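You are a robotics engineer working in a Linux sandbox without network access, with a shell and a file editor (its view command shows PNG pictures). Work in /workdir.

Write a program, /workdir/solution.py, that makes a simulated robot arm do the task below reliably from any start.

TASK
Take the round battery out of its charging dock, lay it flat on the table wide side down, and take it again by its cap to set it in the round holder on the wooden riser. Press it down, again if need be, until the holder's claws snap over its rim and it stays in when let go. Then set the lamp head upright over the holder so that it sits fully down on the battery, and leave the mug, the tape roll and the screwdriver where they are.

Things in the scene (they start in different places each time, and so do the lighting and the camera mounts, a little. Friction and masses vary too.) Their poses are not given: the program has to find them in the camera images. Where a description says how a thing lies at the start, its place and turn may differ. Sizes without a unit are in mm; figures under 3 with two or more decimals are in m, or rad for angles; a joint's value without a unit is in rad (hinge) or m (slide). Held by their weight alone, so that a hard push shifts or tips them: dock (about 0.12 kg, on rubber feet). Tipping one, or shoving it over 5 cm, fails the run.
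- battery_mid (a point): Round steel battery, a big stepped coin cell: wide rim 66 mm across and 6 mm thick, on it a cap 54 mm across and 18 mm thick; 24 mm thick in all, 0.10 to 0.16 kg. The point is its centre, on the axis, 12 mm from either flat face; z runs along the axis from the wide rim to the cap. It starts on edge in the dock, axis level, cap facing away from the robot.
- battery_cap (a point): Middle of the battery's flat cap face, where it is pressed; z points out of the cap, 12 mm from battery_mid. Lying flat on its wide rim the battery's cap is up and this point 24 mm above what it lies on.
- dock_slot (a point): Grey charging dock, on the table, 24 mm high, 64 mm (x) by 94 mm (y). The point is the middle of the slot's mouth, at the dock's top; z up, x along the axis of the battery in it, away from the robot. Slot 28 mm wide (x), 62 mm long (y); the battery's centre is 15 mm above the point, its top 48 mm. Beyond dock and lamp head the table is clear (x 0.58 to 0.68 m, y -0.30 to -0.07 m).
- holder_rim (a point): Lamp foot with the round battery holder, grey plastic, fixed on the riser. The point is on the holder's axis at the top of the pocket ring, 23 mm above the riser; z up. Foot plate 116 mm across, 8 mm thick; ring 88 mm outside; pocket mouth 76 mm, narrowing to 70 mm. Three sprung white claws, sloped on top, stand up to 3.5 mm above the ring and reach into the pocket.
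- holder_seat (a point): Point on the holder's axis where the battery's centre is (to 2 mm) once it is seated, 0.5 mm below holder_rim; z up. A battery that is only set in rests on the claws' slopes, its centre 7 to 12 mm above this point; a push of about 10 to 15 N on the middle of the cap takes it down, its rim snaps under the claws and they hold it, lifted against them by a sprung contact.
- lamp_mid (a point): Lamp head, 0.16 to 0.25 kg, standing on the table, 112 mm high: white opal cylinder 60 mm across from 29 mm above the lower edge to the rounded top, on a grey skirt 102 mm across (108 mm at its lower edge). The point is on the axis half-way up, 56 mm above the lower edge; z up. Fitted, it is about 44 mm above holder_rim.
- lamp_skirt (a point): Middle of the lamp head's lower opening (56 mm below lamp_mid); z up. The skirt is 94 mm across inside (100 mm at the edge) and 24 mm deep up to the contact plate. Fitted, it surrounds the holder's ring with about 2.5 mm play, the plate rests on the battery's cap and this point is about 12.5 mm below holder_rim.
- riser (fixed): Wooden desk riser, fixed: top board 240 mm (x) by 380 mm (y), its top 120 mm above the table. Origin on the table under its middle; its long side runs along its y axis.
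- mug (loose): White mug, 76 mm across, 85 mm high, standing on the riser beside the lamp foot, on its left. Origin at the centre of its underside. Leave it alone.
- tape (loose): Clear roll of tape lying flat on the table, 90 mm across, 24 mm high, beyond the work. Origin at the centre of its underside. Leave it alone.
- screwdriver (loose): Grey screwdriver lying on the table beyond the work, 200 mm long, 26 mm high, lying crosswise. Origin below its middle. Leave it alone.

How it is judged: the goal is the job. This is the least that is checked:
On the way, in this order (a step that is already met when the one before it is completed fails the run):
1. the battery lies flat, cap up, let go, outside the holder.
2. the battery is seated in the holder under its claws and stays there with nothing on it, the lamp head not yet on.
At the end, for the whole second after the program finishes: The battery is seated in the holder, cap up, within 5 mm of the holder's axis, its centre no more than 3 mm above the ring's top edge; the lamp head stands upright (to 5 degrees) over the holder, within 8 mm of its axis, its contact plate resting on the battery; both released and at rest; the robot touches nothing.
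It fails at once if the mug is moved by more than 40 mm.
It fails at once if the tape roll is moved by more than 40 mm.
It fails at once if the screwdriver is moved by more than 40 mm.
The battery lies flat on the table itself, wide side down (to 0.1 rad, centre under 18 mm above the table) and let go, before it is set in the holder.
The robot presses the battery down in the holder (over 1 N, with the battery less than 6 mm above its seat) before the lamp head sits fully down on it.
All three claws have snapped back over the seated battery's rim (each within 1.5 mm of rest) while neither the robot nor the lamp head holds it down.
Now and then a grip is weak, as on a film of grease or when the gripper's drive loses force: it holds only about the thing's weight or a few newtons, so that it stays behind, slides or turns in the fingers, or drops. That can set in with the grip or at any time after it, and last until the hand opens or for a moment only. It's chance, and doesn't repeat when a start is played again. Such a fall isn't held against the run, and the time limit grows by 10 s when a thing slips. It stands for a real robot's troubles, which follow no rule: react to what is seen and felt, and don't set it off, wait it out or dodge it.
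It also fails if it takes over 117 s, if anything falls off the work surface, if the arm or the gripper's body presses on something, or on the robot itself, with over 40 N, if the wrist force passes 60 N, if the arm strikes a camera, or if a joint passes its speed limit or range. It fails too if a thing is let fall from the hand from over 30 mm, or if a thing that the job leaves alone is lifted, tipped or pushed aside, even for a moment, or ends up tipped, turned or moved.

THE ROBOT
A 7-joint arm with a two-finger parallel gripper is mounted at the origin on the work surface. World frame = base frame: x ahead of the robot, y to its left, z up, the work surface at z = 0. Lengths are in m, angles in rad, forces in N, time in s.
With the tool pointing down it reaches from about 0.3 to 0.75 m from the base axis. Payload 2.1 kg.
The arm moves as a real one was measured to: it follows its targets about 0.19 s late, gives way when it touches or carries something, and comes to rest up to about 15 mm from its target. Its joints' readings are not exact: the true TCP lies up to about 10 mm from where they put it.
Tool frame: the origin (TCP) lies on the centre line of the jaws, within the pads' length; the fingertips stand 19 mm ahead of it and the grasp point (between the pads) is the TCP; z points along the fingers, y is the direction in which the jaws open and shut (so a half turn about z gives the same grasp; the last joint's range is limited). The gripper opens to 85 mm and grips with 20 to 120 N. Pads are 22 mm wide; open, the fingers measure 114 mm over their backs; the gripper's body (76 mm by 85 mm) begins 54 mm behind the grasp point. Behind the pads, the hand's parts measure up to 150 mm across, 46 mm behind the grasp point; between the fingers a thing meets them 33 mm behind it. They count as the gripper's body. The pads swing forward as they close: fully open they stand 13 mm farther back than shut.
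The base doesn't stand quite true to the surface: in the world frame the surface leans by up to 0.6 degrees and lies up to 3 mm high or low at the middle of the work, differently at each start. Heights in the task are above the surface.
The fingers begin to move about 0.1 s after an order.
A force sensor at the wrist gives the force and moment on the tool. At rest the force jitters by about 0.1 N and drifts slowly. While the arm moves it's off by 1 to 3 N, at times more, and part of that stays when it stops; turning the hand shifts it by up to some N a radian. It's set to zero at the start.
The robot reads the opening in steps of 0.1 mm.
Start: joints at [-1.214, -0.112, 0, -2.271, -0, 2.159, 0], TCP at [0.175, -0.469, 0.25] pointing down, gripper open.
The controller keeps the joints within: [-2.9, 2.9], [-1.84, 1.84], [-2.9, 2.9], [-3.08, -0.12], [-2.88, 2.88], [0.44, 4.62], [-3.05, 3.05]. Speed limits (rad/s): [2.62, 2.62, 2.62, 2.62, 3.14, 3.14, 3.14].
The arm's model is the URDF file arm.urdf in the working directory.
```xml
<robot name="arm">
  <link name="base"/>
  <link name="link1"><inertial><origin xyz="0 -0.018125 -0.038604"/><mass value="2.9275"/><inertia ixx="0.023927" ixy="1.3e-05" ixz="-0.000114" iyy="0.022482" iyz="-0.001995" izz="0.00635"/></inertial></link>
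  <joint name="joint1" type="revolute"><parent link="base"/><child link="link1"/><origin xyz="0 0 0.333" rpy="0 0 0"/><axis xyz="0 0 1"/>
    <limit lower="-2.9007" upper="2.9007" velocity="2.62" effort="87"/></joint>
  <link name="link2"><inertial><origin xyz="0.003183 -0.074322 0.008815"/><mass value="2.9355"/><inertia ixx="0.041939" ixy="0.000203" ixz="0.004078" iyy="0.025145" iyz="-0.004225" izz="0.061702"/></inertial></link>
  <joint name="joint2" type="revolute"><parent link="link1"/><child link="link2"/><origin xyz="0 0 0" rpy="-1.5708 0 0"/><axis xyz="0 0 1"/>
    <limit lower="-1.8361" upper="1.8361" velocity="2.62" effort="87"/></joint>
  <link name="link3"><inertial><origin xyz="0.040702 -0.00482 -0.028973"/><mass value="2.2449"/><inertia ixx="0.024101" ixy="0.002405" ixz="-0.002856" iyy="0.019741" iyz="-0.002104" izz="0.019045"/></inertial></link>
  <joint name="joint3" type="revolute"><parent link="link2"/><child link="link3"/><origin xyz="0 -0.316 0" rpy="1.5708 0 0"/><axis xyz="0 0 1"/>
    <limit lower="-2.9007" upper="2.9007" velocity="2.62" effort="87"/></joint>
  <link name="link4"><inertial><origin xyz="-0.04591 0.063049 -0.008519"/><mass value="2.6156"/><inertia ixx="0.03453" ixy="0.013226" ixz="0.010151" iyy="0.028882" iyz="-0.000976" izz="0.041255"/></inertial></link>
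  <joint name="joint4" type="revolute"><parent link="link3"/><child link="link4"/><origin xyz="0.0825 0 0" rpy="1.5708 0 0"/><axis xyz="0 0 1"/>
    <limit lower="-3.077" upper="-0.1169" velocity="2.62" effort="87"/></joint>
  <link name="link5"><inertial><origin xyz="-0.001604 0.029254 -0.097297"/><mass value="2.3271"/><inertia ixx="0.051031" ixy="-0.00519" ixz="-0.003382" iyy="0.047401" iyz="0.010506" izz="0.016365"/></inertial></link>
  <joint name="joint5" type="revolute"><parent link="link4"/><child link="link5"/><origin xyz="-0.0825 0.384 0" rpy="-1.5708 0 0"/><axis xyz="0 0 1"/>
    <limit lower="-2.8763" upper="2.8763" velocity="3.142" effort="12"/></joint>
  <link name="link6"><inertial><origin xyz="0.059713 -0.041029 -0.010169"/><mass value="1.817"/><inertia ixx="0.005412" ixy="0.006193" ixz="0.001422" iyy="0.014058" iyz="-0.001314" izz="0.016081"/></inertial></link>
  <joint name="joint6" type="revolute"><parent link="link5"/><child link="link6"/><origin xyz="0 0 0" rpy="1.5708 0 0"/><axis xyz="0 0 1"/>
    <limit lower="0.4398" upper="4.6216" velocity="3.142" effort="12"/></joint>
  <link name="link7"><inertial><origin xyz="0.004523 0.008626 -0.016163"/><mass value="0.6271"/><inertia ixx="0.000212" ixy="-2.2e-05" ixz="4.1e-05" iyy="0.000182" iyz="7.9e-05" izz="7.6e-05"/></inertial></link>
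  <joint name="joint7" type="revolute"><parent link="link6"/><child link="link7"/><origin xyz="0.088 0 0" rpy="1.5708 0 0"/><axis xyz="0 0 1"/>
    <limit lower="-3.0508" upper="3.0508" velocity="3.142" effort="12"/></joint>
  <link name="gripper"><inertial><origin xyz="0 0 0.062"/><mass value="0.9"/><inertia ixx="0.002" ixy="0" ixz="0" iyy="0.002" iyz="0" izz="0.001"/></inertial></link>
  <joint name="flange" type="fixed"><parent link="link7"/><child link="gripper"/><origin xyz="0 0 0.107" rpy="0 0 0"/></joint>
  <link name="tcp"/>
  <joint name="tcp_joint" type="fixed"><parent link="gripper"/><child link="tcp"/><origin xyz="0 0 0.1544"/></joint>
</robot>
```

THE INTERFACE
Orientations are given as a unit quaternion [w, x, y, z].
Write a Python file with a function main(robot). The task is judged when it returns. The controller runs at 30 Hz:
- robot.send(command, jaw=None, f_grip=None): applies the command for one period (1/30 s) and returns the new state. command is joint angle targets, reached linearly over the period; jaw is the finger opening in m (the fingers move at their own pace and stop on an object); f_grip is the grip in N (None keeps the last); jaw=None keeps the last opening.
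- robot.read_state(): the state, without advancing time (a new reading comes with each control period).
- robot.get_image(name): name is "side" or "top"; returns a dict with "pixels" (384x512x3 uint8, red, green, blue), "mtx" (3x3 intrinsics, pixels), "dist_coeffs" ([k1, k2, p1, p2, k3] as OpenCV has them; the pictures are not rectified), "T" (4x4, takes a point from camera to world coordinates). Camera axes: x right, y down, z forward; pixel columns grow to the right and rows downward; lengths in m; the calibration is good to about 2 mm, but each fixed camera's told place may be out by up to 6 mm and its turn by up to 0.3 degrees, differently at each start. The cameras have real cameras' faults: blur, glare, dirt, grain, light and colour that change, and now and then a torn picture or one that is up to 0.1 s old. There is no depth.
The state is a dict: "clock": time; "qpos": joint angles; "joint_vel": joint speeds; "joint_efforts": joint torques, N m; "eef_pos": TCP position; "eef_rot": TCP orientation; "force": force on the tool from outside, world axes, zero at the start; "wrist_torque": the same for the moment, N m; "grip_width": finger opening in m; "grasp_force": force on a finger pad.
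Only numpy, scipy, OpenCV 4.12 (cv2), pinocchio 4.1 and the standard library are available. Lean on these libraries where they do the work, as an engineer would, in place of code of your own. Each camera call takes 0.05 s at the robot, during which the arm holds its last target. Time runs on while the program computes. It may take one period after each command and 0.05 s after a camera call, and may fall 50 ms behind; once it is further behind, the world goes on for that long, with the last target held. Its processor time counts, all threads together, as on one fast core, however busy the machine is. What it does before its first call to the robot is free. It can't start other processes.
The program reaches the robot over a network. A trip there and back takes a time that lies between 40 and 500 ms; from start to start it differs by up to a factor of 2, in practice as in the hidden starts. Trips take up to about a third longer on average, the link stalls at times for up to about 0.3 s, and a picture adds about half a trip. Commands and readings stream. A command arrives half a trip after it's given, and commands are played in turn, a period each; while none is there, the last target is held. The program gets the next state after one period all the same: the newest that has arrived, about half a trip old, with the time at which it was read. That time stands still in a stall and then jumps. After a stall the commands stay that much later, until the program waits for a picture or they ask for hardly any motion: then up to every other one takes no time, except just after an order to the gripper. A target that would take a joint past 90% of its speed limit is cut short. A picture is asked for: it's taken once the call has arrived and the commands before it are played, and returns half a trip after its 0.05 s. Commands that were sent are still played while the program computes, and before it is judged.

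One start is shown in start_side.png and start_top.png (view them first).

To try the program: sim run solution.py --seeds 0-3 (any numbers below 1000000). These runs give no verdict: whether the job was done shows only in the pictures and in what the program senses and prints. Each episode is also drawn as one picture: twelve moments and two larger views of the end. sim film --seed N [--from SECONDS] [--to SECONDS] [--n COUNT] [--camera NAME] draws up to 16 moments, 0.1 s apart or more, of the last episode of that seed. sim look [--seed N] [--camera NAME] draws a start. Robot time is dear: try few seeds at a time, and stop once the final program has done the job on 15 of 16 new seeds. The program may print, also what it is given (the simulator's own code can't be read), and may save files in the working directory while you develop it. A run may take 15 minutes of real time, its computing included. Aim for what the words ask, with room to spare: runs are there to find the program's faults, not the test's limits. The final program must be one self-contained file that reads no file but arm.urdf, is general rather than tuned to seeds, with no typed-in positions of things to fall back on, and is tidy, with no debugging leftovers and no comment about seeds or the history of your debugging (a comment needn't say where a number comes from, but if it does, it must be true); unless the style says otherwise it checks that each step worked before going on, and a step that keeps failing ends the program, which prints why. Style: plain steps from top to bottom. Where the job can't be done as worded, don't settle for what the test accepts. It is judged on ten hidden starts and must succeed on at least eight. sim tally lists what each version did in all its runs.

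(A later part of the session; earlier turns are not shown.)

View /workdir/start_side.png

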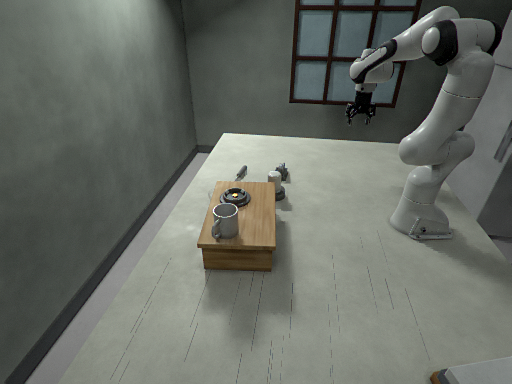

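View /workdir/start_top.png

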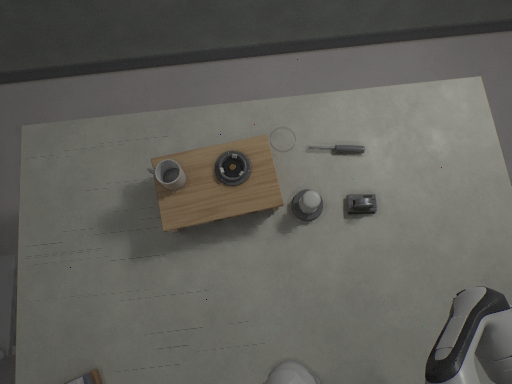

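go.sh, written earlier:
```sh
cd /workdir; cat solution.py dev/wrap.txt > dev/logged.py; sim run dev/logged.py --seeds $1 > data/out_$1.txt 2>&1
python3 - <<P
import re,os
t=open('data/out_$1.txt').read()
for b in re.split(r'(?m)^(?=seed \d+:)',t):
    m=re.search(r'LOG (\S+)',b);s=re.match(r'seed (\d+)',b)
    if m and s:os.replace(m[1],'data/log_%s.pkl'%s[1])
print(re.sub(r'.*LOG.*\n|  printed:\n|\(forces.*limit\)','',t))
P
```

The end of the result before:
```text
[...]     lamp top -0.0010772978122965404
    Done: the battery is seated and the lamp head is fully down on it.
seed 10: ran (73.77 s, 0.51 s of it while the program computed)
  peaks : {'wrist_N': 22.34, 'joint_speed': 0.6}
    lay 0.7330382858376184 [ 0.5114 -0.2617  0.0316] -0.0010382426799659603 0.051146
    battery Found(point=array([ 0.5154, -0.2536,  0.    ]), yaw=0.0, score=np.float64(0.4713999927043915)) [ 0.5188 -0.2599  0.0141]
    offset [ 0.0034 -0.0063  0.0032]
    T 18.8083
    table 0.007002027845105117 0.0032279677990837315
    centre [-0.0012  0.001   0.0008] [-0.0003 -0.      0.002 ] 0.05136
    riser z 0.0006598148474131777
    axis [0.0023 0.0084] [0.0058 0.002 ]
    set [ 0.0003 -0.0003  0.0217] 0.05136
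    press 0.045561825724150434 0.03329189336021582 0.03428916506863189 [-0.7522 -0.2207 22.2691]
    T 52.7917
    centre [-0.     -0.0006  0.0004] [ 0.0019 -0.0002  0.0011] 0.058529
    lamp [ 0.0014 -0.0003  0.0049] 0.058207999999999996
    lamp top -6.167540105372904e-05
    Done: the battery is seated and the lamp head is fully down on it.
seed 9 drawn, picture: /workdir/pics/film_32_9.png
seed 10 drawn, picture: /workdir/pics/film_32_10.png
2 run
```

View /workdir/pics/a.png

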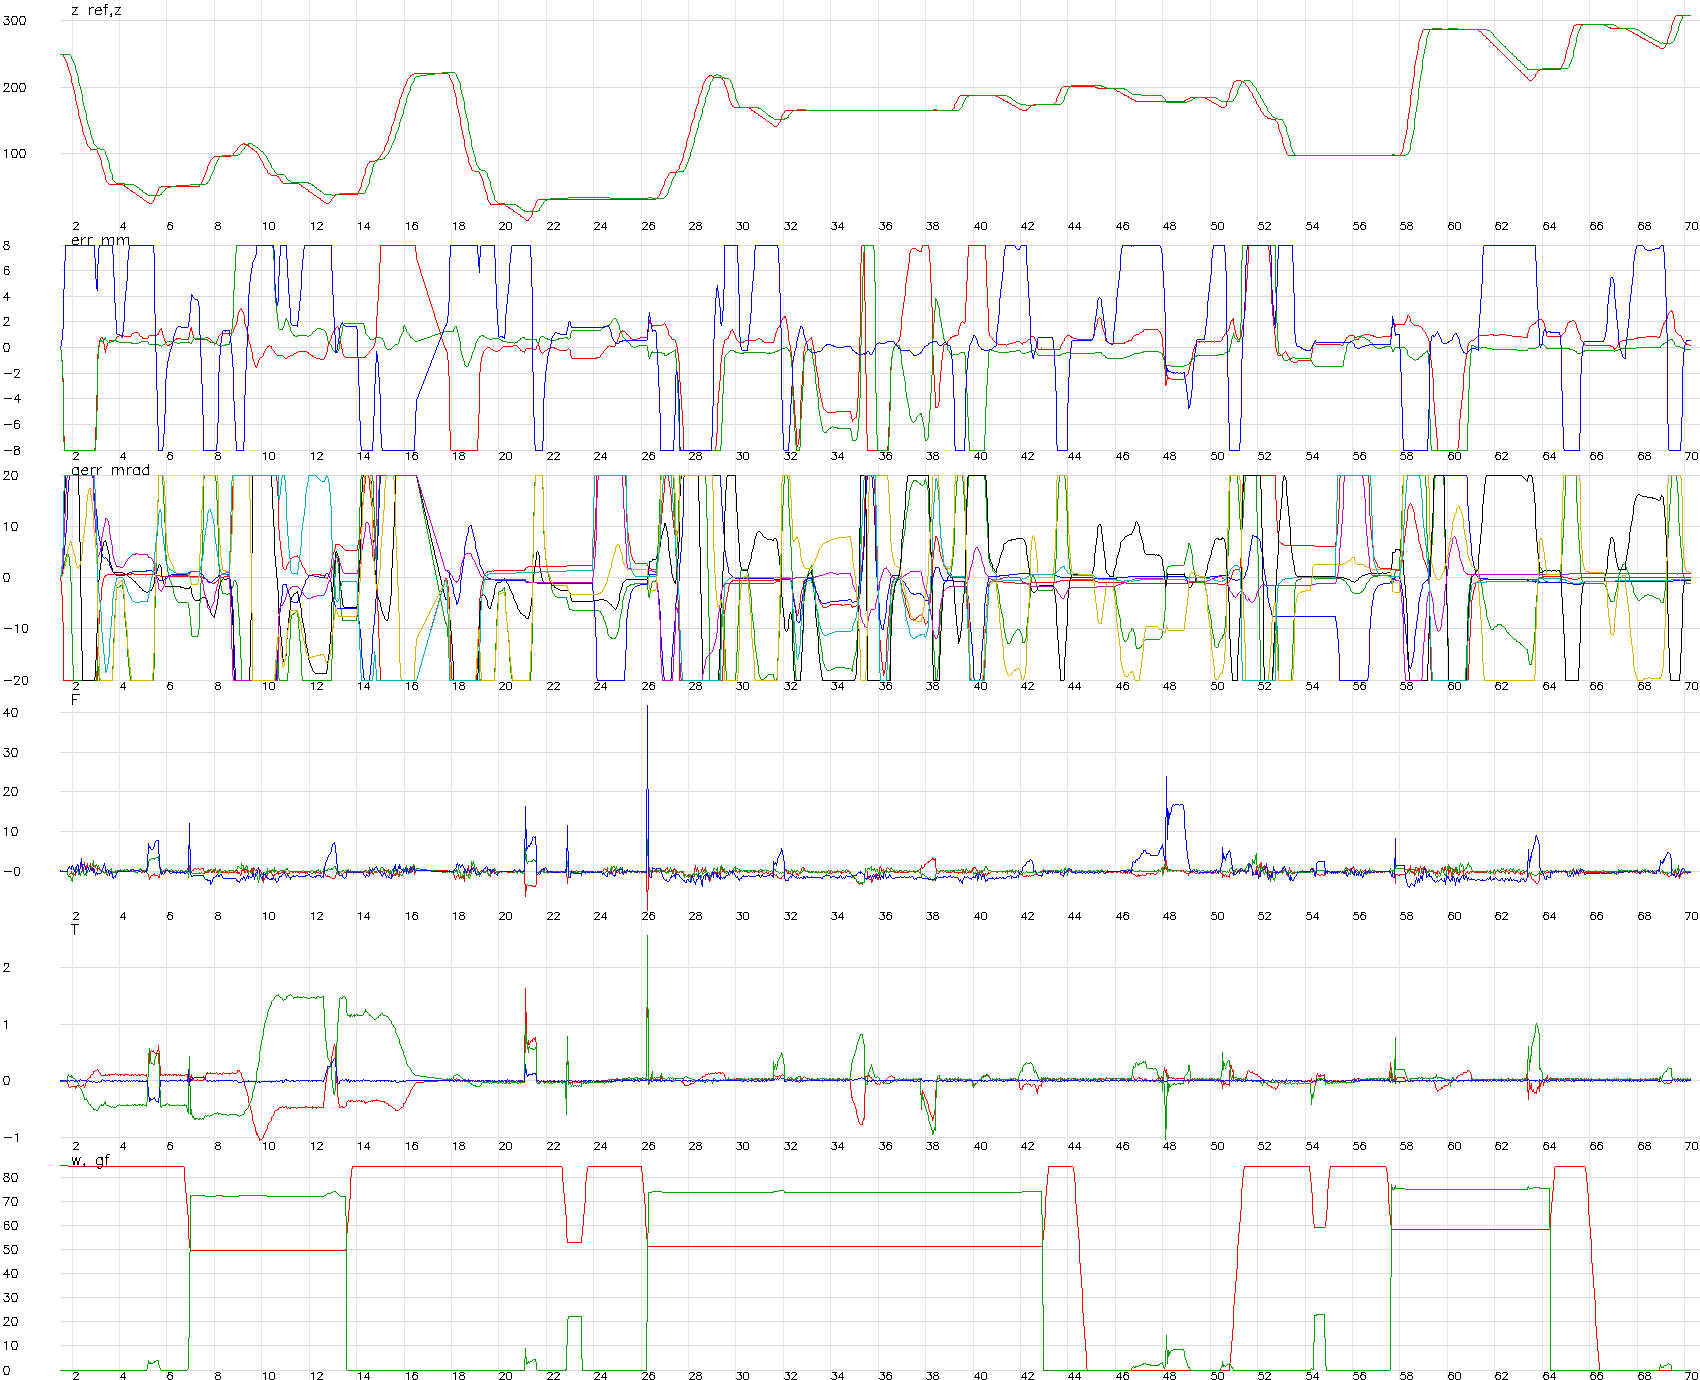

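```bash
cd /workdir; PYTHONPATH=dev python3 - <<'E'
from ed import edit
edit(
(("    def grip(self","    def release"),'''    def grip(self, radius):
        """Close gently on a round thing and tighten; once more if the grip feels weak."""
        for last in (False, True):
            self.jaw, self.grip_force = 2 * radius - 0.02, GENTLE_FORCE
            for _ in range(10):
                self.step(self.q)
            self.fingers(self.jaw, GRIP_FORCE)
            if last or not self.holds(radius) or self.state["grasp_force"] > GRIP_FORCE / 2:
                return self.holds(radius)
            self.release()

'''),
("GRIP_FORCE, PRESS_FORCE = 70.0, 22.0","GENTLE_FORCE, GRIP_FORCE, PRESS_FORCE = 20.0, 70.0, 22.0"),
("arm.fingers(2 * radius - 0.02, 20.0)","arm.fingers(2 * radius - 0.02, GENTLE_FORCE)"),
("guess = scene.holder + scene.offset + under[2] * UP","guess = scene.holder + scene.offset * [0.5, 0.5, 1] + under[2] * UP  # the offset holds less well so far away"),
("RIM_RADIUS + 0.012) * heading(angles[0])","RIM_RADIUS + 0.014) * heading(angles[0])"),
("(apart + 0.013) * heading","(apart + 0.015) * heading"),("-outward, 0.034","-outward, 0.036"),
("    scene.axis = at_height(axis, guess[2] - under[2])\n","    scene.axis = at_height(axis, guess[2] - under[2])\n    scene.offset[:2] = (scene.offset[:2] + axis - scene.holder[:2]) / 2\n"),
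)
E
cat > dev/sq.py <<'E'
import sys,pickle,numpy as np
for sd in sys.argv[1:]:
  L,I=pickle.load(open('data/log_%s.pkl'%sd,'rb'));g=lambda k:np.array([l[k] for l in L]);w,gf,t,jaw,T=g('grip_width'),g('grasp_force'),g('clock'),g('jaw'),g('wrist_torque');o=[]
  for i in np.where((jaw[1:]<.05)&(jaw[1:]>.01)&(jaw[:-1]>.08))[0]:
    k=i+np.argmax(w[i:]<.083);m=k+np.argmax((gf[k:]>.3)|(np.abs(T[k:]-T[k-1]).max(1)>.12));e=i+1+np.argmax(jaw[i+1:]!=jaw[i+1]);ww=w[m+14:e];
    o.append('t%.0f first %.0f'%(t[i],w[m]*1e3)+(' w%.1f..%.1f gf%.0f'%(ww[0]*1e3,ww.min()*1e3,gf[m+14:e].min()) if len(ww)>30 else ''))
  print(sd,' | '.join(o))
E
bash dev/go.sh 11-18; python3 dev/sq.py 9 10 11 12 13 14 15 16 17 18
```

```text
seed 11: ran (71.85 s, 0.44 s of it while the program computed)
  peaks : {'wrist_N': 22.04, 'joint_speed': 0.64}
    lay 0.7330382858376184 [ 0.5109 -0.063   0.0284] -0.002465269385402733 0.051467
    battery Found(point=array([ 0.5057, -0.0622,  0.    ]), yaw=0.0, score=np.float64(0.5460985898971558)) [ 0.5183 -0.0614  0.0109]
    offset [0.0126 0.0009 0.0014]
    T 18.425
    table 0.0035408537129516682 0.0014296805189348387
    centre [-0.0021  0.0002  0.0011] [-0.0005  0.0007  0.0012] 0.051253
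    riser z -0.0012358899119262624
    axis [0.0006 0.0032] [0.0133 0.0041]
    set [ 0.0005 -0.0004  0.0227] 0.051253
    press 0.04530767168898503 0.03255168921126417 0.03360254824841663 [-0.5055 -0.3957 22.1608]
    T 50.5583
    centre [0.     0.0001 0.0002] [ 0.0018 -0.0012  0.002 ] 0.058529
    lamp [ 0.0017  0.     -0.002 ] 0.058529
    lamp top -0.0007885827632653775
    Done: the battery is seated and the lamp head is fully down on it.
seed 12: ran (78.18 s, 0.36 s of it while the program computed)
  peaks : {'wrist_N': 21.0, 'joint_speed': 0.6}
    lay 0.7330382858376184 [ 0.391  -0.4181  0.0358] 0.002710160305013906 0.050718
    battery Found(point=array([ 0.3973, -0.4074,  0.    ]), yaw=0.0, score=np.float64(0.4984302520751953)) [ 0.3985 -0.419   0.0184]
    offset [ 0.0012 -0.0115  0.0037]
    T 18.8
    table 0.008613597887818547 0.00372699511440101
    centre [-0.0004  0.0015  0.0009] [ 0.0012 -0.0004  0.0013] 0.051253
    riser z 0.0008422531943252601
    axis [0.005  0.0101] [ 0.0062 -0.0014]
    set [ 0.0004 -0.0004  0.0224] 0.050825
    press 0.041422857765929244 0.02948070157079516 0.030210148279216503 [ 2.3372 -0.0186 16.1653]
    press, by finger 0.03432041361887697
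    T 57.9333
    centre [-0.0007 -0.0006 -0.    ] [ 0.0006 -0.      0.0008] 0.058422
    lamp [ 0.0013 -0.0004  0.0011] 0.058422
    lamp top -2.3894821080450157e-05
    Done: the battery is seated and the lamp head is fully down on it.
seed 13: ran (72.18 s, 0.35 s of it while the program computed)
  peaks : {'wrist_N': 22.04, 'joint_speed': 0.58}
    lay 0.5934119456780721 [ 0.4303 -0.2974  0.0423] 0.009095877419706924 0.049541
    battery Found(point=array([ 0.4324, -0.2925,  0.    ]), yaw=0.0, score=np.float64(0.41986650228500366)) [ 0.4377 -0.2994  0.0256]
    offset [ 0.0053 -0.0069  0.0045]
    T 18.925
    table 0.005658967021293124 0.004532772291456436
    centre [-0.001   0.0011  0.0012] [ 0.0007 -0.0004  0.0013] 0.05136
    riser z 0.001202949996668725
    axis [-0.003  0.005] [ 0.0022 -0.0019]
    set [ 0.0004 -0.0002  0.022 ] 0.05136
    press 0.04498052231342431 0.03268704413472873 0.033689198903870066 [-0.3483 -0.3876 22.0413]
    T 51.925
    centre [-0.0006 -0.001  -0.0002] [0.0001 0.0001 0.0008] 0.058529
    lamp [ 0.0011 -0.0004 -0.0009] 0.058529
    lamp top -0.0006773828817949745
    Done: the battery is seated and the lamp head is fully down on it.
seed 14: ran (71.88 s, 0.5 s of it while the program computed)
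  peaks : {'wrist_N': 22.18, 'joint_speed': 0.57}
    lay 0.5934119456780721 [ 0.4304 -0.3368  0.0318] 0.0013863231526592273 0.051467
    battery Found(point=array([ 0.4365, -0.3287,  0.    ]), yaw=0.0, score=np.float64(0.42846542596817017)) [ 0.4377 -0.3392  0.0151]
    offset [ 0.0012 -0.0105  0.0018]
    T 18.3167
    table 0.006714446266302595 0.001781027286176174
    centre [-0.0008  0.0013  0.001 ] [ 0.0009 -0.0003  0.0013] 0.051253
    riser z -0.00010158610598342242
    axis [0.008 0.007] [ 0.0092 -0.0036]
    set [-0.     -0.0005  0.0225] 0.051253
    press 0.04493995599359085 0.032663141235539234 0.03405025142674975 [-0.6256 -0.0858 22.1366]
    T 51.45
    centre [-0.0003 -0.0015  0.0005] [ 0.0012 -0.0003  0.001 ] 0.058529
    lamp [ 0.0014 -0.0005 -0.0014] 0.058529
    lamp top -0.0005648375896055435
    Done: the battery is seated and the lamp head is fully down on it.
seed 15: ran (69.52 s, 0.39 s of it while the program computed)
  peaks : {'wrist_N': 22.24, 'joint_speed': 0.58}
    lay 0.7330382858376184 [ 0.5504 -0.2201  0.0333] 0.007006029546163979 0.050932
    battery Found(point=array([ 0.5505, -0.2153,  0.    ]), yaw=0.0, score=np.float64(0.5514737367630005)) [ 0.558  -0.2204  0.0158]
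    offset [ 0.0075 -0.005  -0.0031]
    T 17.2833
    table 0.0022062385802222896 -0.0031225490348354076
    centre [-0.0012  0.0007  0.0005] [ 0.0005 -0.0004  0.0013] 0.051253
    riser z 0.0017449608096700812
    axis [-0.0004  0.0044] [ 0.0071 -0.0006]
    set [ 0.0004 -0.0004  0.0229] 0.051253
    press 0.04527920694399298 0.03314771641529678 0.0340837045789025 [-0.5425 -0.1639 22.5206]
    T 48.5833
    centre [0.0001 0.0002 0.0002] [ 0.0013 -0.0009  0.0016] 0.058422
    lamp [ 0.0018 -0.0002  0.0004] 0.058422
    lamp top -0.0001738075590202448
    Done: the battery is seated and the lamp head is fully down on it.
seed 16: ran (69.63 s, 0.69 s of it while the program computed)
  peaks : {'wrist_N': 21.67, 'joint_speed': 0.6}
    lay 0.7330382858376184 [ 0.4739 -0.3445  0.0327] -0.005437328530061791 0.051467
    battery Found(point=array([ 0.4745, -0.3422,  0.    ]), yaw=0.0, score=np.float64(0.507667601108551)) [ 0.4794 -0.3391  0.0153]
    offset [0.0048 0.0031 0.0087]
    T 17.075
    table 0.010743382283965512 0.008746074355399279
    centre [-0.0008  0.0013  0.0008] [ 0.0009 -0.0003  0.0013] 0.05136
    riser z -0.0015874879773911648
    axis [0.0061 0.004 ] [0.011  0.0072]
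    set [-0.0002 -0.0005  0.0216] 0.05136
    press 0.044728750243325927 0.0324575978011899 0.03361539787179926 [ 0.3374 -0.5116 21.9635]
    T 49.8917
    centre [-0.0001 -0.001   0.0002] [0.0007 0.     0.0009] 0.058422
    lamp [ 0.0014 -0.0004  0.0009] 0.058422
    lamp top -0.0008967180943648401
    Done: the battery is seated and the lamp head is fully down on it.
seed 17: ran (74.98 s, 0.4 s of it while the program computed)
  peaks : {'wrist_N': 22.36, 'joint_speed': 0.58}
    lay 0.7330382858376184 [ 0.5517 -0.2557  0.0275] -0.001945196478947784 0.055533
    battery Found(point=array([ 0.546 , -0.2486,  0.    ]), yaw=0.0, score=np.float64(0.4199110269546509)) [ 0.5586 -0.259   0.01  ]
    offset [0. 0. 0.]
    T 18.6583
    table 0.005471519806407874 1.855194910863403e-05
    centre [-0.0008  0.0007  0.0012] [ 0.001  -0.001   0.0019] 0.050610999999999996
    riser z 0.002361560409408261
    axis [ 0.001 -0.004] [ 0.001 -0.004]
    set [ 0.     -0.0004  0.0227] 0.050610999999999996
    press 0.04498855027715923 0.03311928061580885 0.034246803795816766 [-1.2643  0.4006 22.8109]
    T 50.925
    centre [0.0011 0.0004 0.0005] [ 0.003  -0.0014  0.0019] 0.058315
    lamp [0.0021 0.0001 0.0154] 0.058315
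    lamp top 1.3917242191907597e-05
    Done: the battery is seated and the lamp head is fully down on it.
seed 18: ran (69.38 s, 0.34 s of it while the program computed)
  peaks : {'wrist_N': 22.13, 'joint_speed': 0.59}
    lay 0.7330382858376184 [ 0.5515 -0.2164  0.0376] 0.005191258815999911 0.050932
    battery Found(point=array([ 0.5544, -0.2186,  0.    ]), yaw=0.0, score=np.float64(0.55991131067276)) [ 0.5586 -0.2192  0.0202]
    offset [ 0.0043 -0.0006  0.003 ]
    T 17.6833
    table 0.008305364753309724 0.00299535797847501
    centre [-0.0013  0.0008  0.0005] [ 0.0003 -0.0005  0.0015] 0.051253
    riser z -0.0009307178586281332
    axis [0.0007 0.0027] [0.005  0.0021]
    set [-0.0001 -0.0005  0.0227] 0.051253
    press 0.045106341777418374 0.03301241760210194 0.03417877144844633 [-0.0318 -0.8068 22.2104]
    T 48.6167
    centre [0.0002 0.0002 0.0003] [ 0.0021 -0.0016  0.0022] 0.058315
    lamp [ 0.0015 -0.0001  0.0017] 0.058315
    lamp top -0.00026052802362880323
    Done: the battery is seated and the lamp head is fully down on it.
seed 11 drawn, picture: /workdir/pics/film_40_11.png
seed 12 drawn, picture: /workdir/pics/film_40_12.png
seed 13 drawn, picture: /workdir/pics/film_40_13.png
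seed 14 drawn, picture: /workdir/pics/film_40_14.png
seed 15 drawn, picture: /workdir/pics/film_40_15.png
seed 16 drawn, picture: /workdir/pics/film_40_16.png
seed 17 drawn, picture: /workdir/pics/film_40_17.png
seed 18 drawn, picture: /workdir/pics/film_40_18.png
8 run

9 t6 first 62 w49.9..49.9 gf72 | t22 first 62 | t26 first 52 w51.4..51.4 gf74 | t54 first 76 | t57 first 62 w58.4..58.4 gf75
10 t6 first 62 w51.1..51.1 gf73 | t23 first 57 | t27 first 62 | t28 first 52 w51.4..51.4 gf74 | t56 first 62 | t59 first 60 w58.5..58.2 gf16
11 t6 first 62 w51.5..51.5 gf73 | t23 first 53 | t27 first 52 w51.3..51.3 gf73 | t54 first 62 | t57 first 67 w58.5..58.5 gf75
12 t6 first 67 w50.7..50.7 gf73 | t23 first 53 | t27 first 52 w51.3..50.8 gf13 | t61 first 62 | t64 first 59 w58.4..58.4 gf75
13 t6 first 66 w49.5..49.5 gf72 | t23 first 53 | t27 first 52 w51.4..51.4 gf74 | t54 first 59 | t58 first 59 w58.5..58.5 gf75
14 t6 first 67 w51.5..51.5 gf73 | t23 first 53 | t26 first 52 w51.3..51.3 gf74 | t54 first 62 | t57 first 59 w58.5..58.5 gf75
15 t6 first 73 w50.9..50.9 gf73 | t22 first 54 | t25 first 54 w51.3..51.3 gf74 | t52 first 59 | t55 first 77 w58.4..58.4 gf76
16 t6 first 60 w51.5..51.5 gf73 | t22 first 60 | t25 first 51 w51.4..51.4 gf74 | t52 first 60 | t55 first 60 w58.4..58.4 gf75
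17 t7 first 75 w55.6..55.5 gf80 | t23 first 56 | t27 first 80 w50.6..50.6 gf73 | t54 first 80 | t57 first 80 w58.3..58.3 gf75
18 t6 first 67 w51.1..50.9 gf39 | t22 first 54 | t25 first 63 w51.3..51.3 gf74 | t52 first 63 | t55 first 77 w58.3..58.3 gf75
```

```bash
cd /workdir; python3 dev/pl.py 17 52 76; cp pics/a.png pics/b.png;  python3 dev/pl.py 17 3 15; sim film --seed 17 --from 4 --to 15 --n 6
```

View /workdir/pics/b.png

View /workdir/pics/a.png

```text
picture: /workdir/pics/part_1_17.png
```

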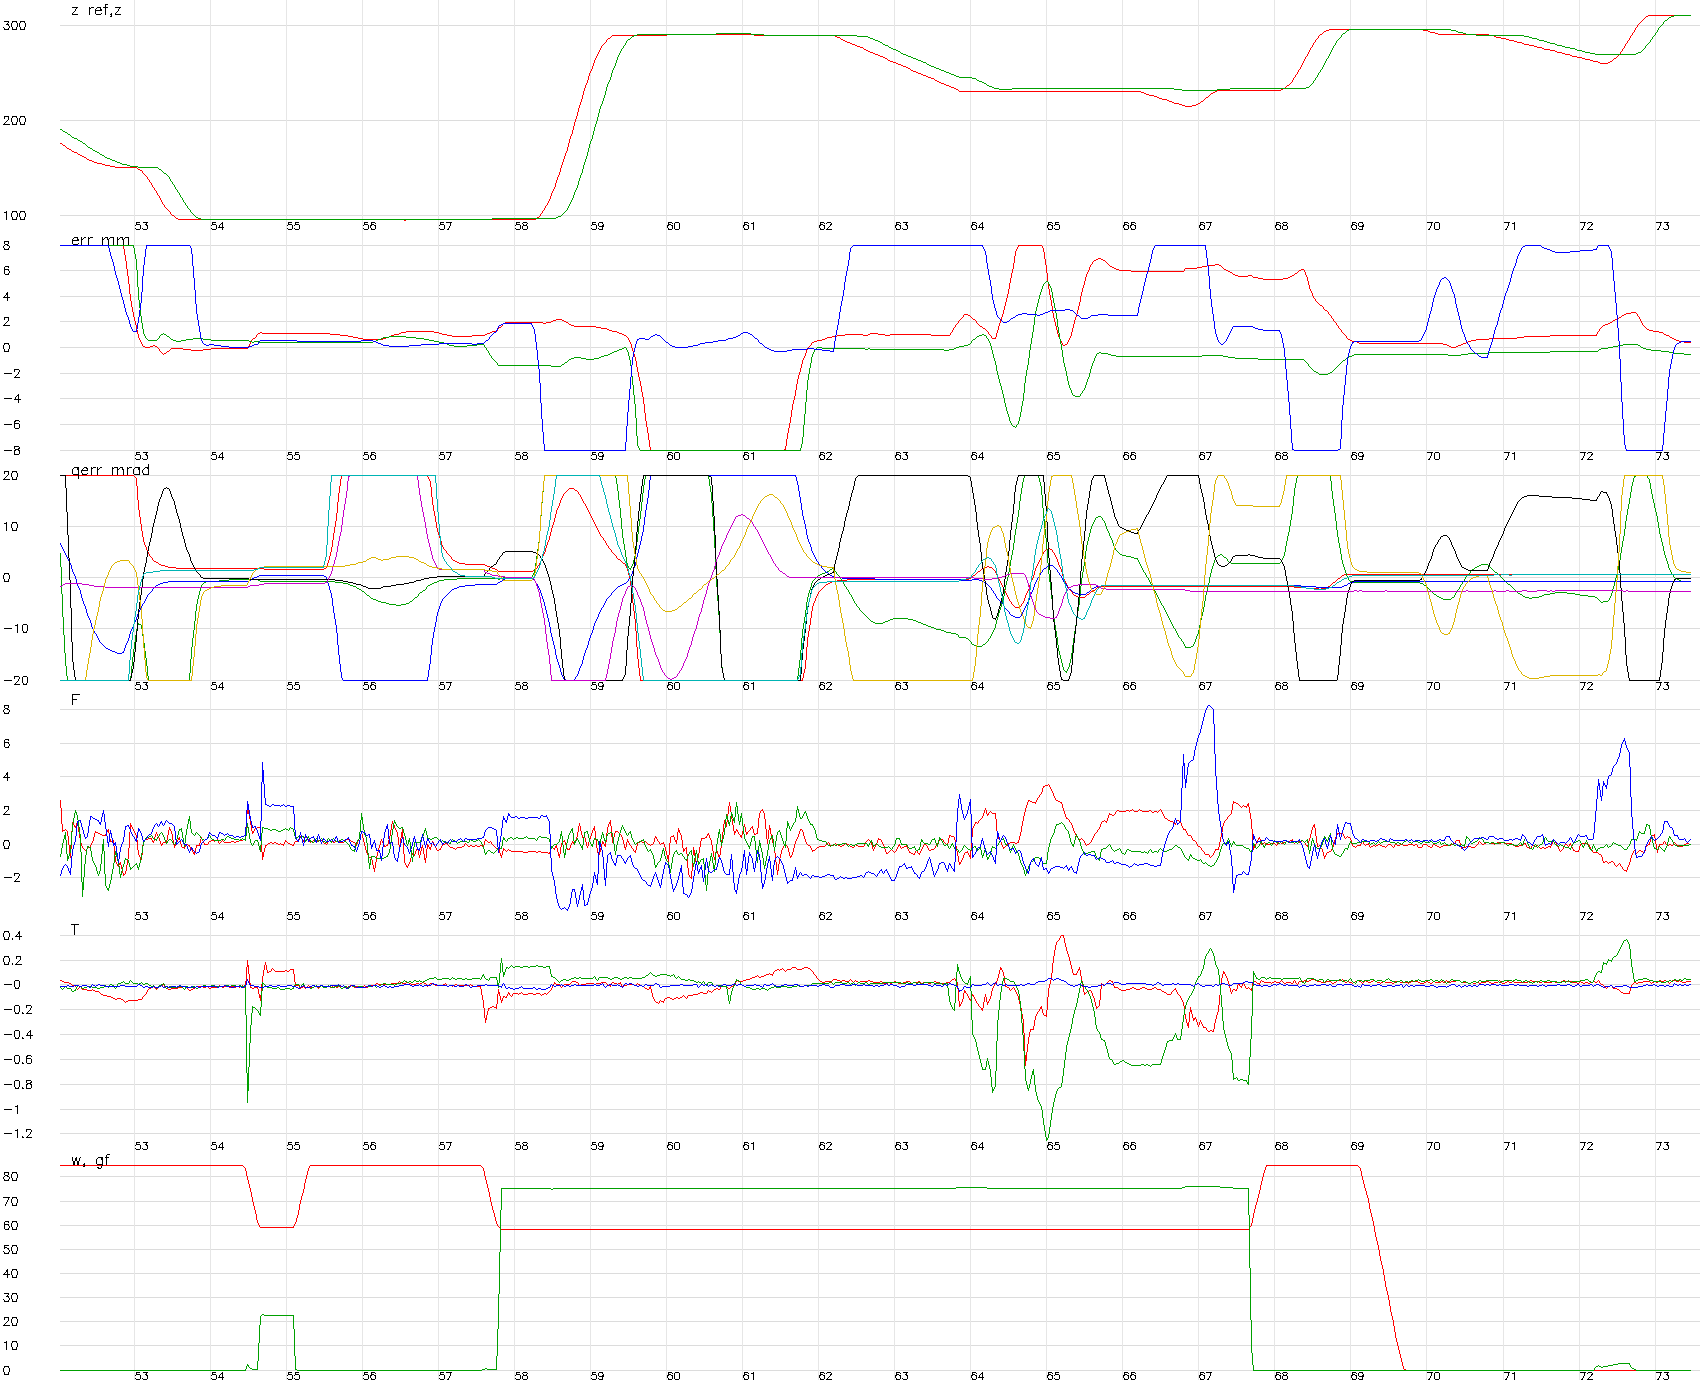

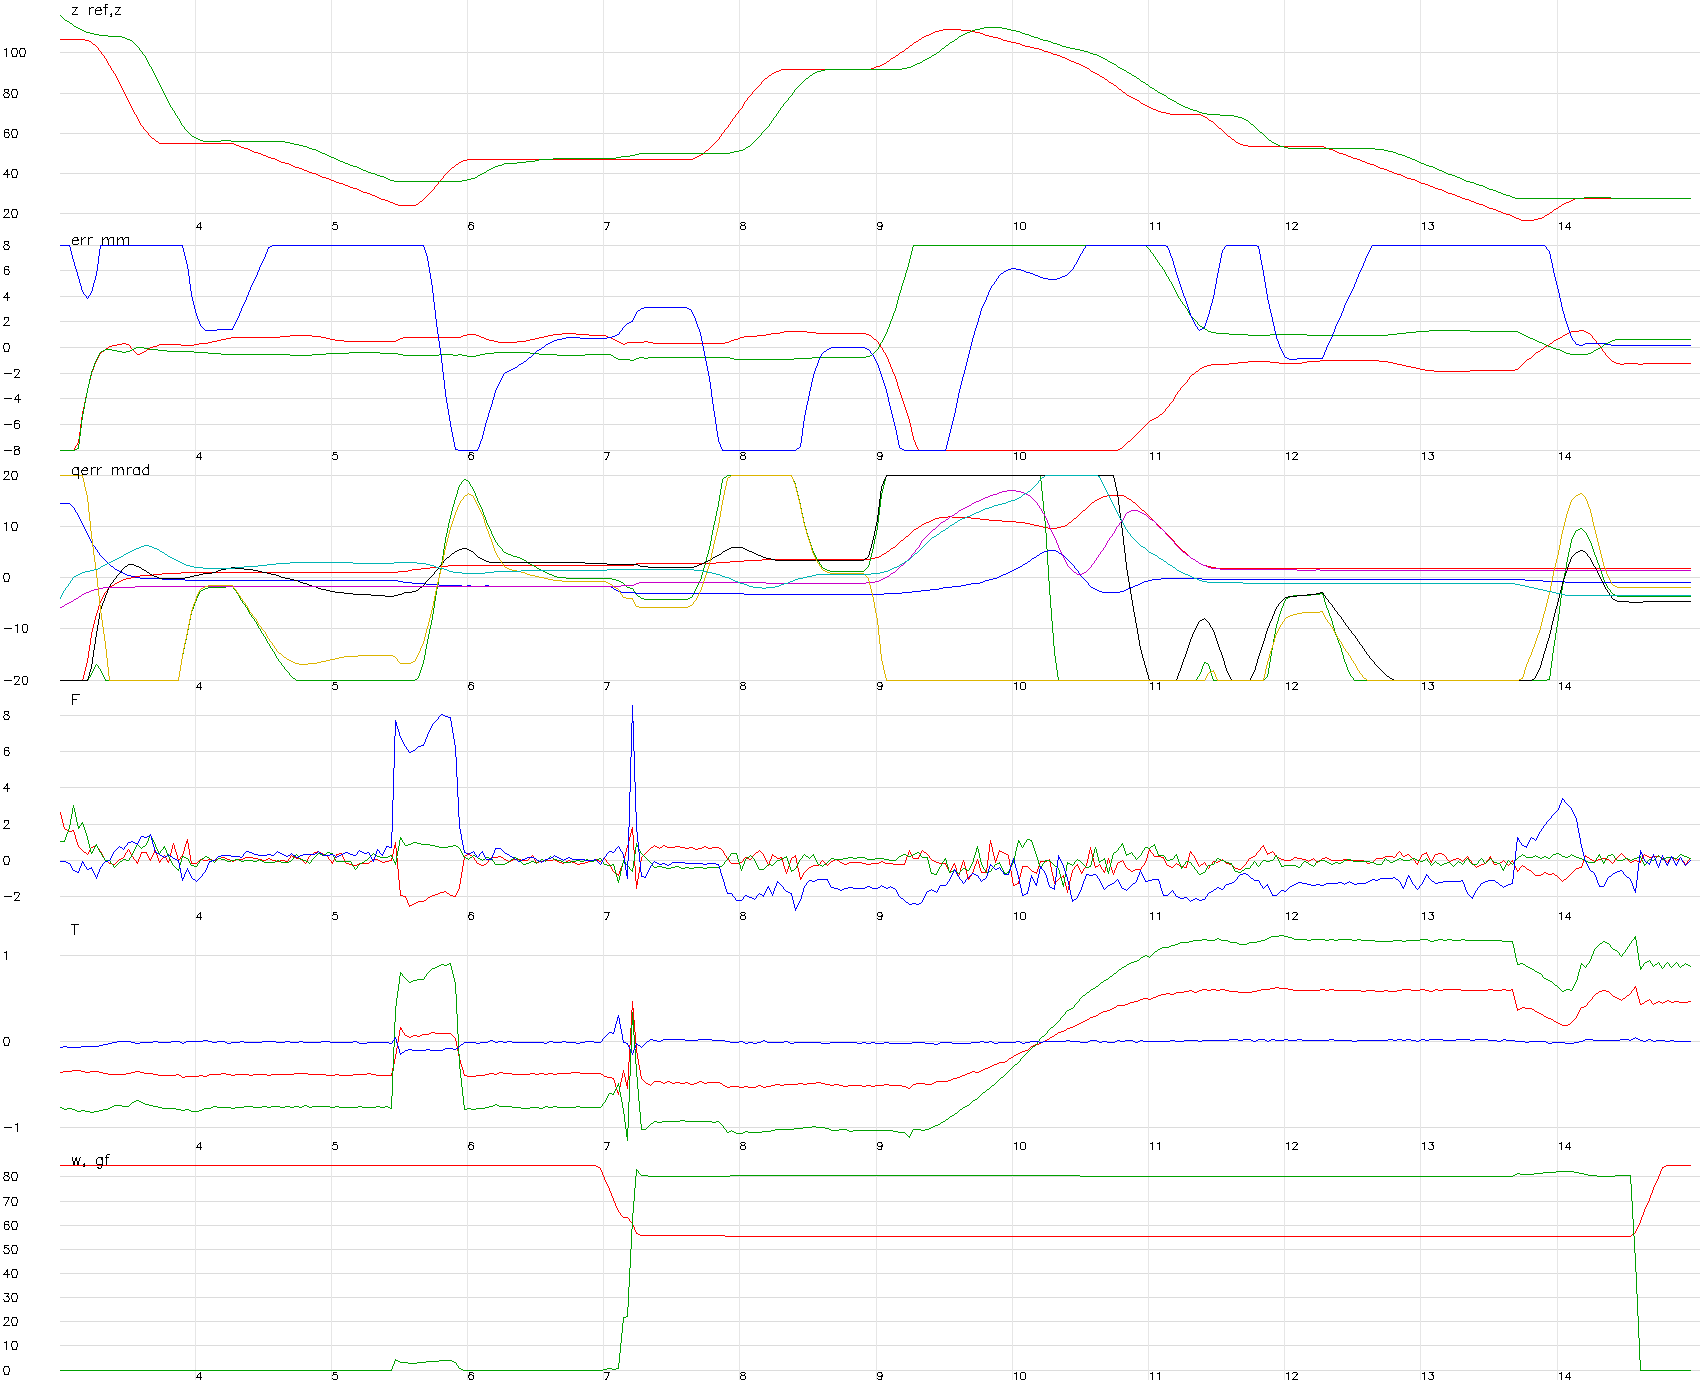

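```bash
cd /workdir; python3 dev/pl.py 17 21 51; python3 - <<'E'
import pickle,numpy as np
np.set_printoptions(precision=3,suppress=True,linewidth=170)
for sd in (17,18):
  L,I=pickle.load(open('data/log_%d.pkl'%sd,'rb'))
  for l in L:
    if 22<l['clock']<28 and .0515<l['grip_width']<.084: print('%.2f %.4f %.1f'%(l['clock'],l['grip_width'],l['grasp_force']),l['force'],l['wrist_torque'])
  print()
  break
E
```

View /workdir/pics/a.png

```text
23.62 0.0836 0.0 [ 0.19   0.144 -0.109] [-0.03  -0.04  -0.008]
23.66 0.0795 0.0 [0.129 0.132 0.04 ] [-0.009 -0.021 -0.012]
23.69 0.0750 0.0 [0.059 0.087 0.063] [-0.014 -0.029 -0.009]
23.73 0.0705 0.2 [0.321 0.04  0.02 ] [-0.013 -0.084 -0.013]
23.76 0.0658 0.0 [ 0.188 -0.113  0.012] [-0.012 -0.039 -0.006]
23.79 0.0610 0.1 [0.454 0.173 0.202] [ 0.007 -0.117 -0.002]
23.82 0.0562 0.2 [0.591 0.014 0.693] [ 0.01  -0.174 -0.005]
24.49 0.0542 0.0 [ 0.051 -0.014 -0.149] [-0.001 -0.049 -0.009]
24.52 0.0591 0.0 [ 0.319 -0.016  0.401] [-0.035 -0.061 -0.007]
24.56 0.0639 0.0 [ 0.092  0.135 -0.153] [-0.006 -0.023 -0.012]
24.59 0.0686 0.0 [ 0.289 -0.024  0.699] [-0.016 -0.042 -0.013]
24.62 0.0732 0.0 [0.091 0.044 0.223] [-0.004 -0.015 -0.013]
24.66 0.0777 0.0 [0.259 0.206 0.186] [-0.005 -0.038 -0.024]
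24.69 0.0820 0.0 [0.569 0.095 0.437] [-0.024 -0.036 -0.018]
26.99 0.0836 0.4 [ 0.207 -0.647  0.839] [-0.259  0.029 -0.005]
27.02 0.0795 0.1 [ 0.096 -0.173  0.613] [-0.081  0.031  0.003]
27.06 0.0750 0.1 [-0.053 -0.266  0.422] [-0.021  0.04  -0.006]
27.09 0.0705 0.2 [-0.115 -0.579  0.534] [-0.126  0.043 -0.008]
27.12 0.0658 0.2 [-0.022 -0.223  0.436] [-0.1    0.036  0.002]
27.16 0.0610 0.2 [ 0.184 -0.442  0.316] [-0.087  0.041 -0.01 ]
27.19 0.0562 0.2 [-0.042 -0.397  0.527] [-0.106  0.045 -0.015]
```

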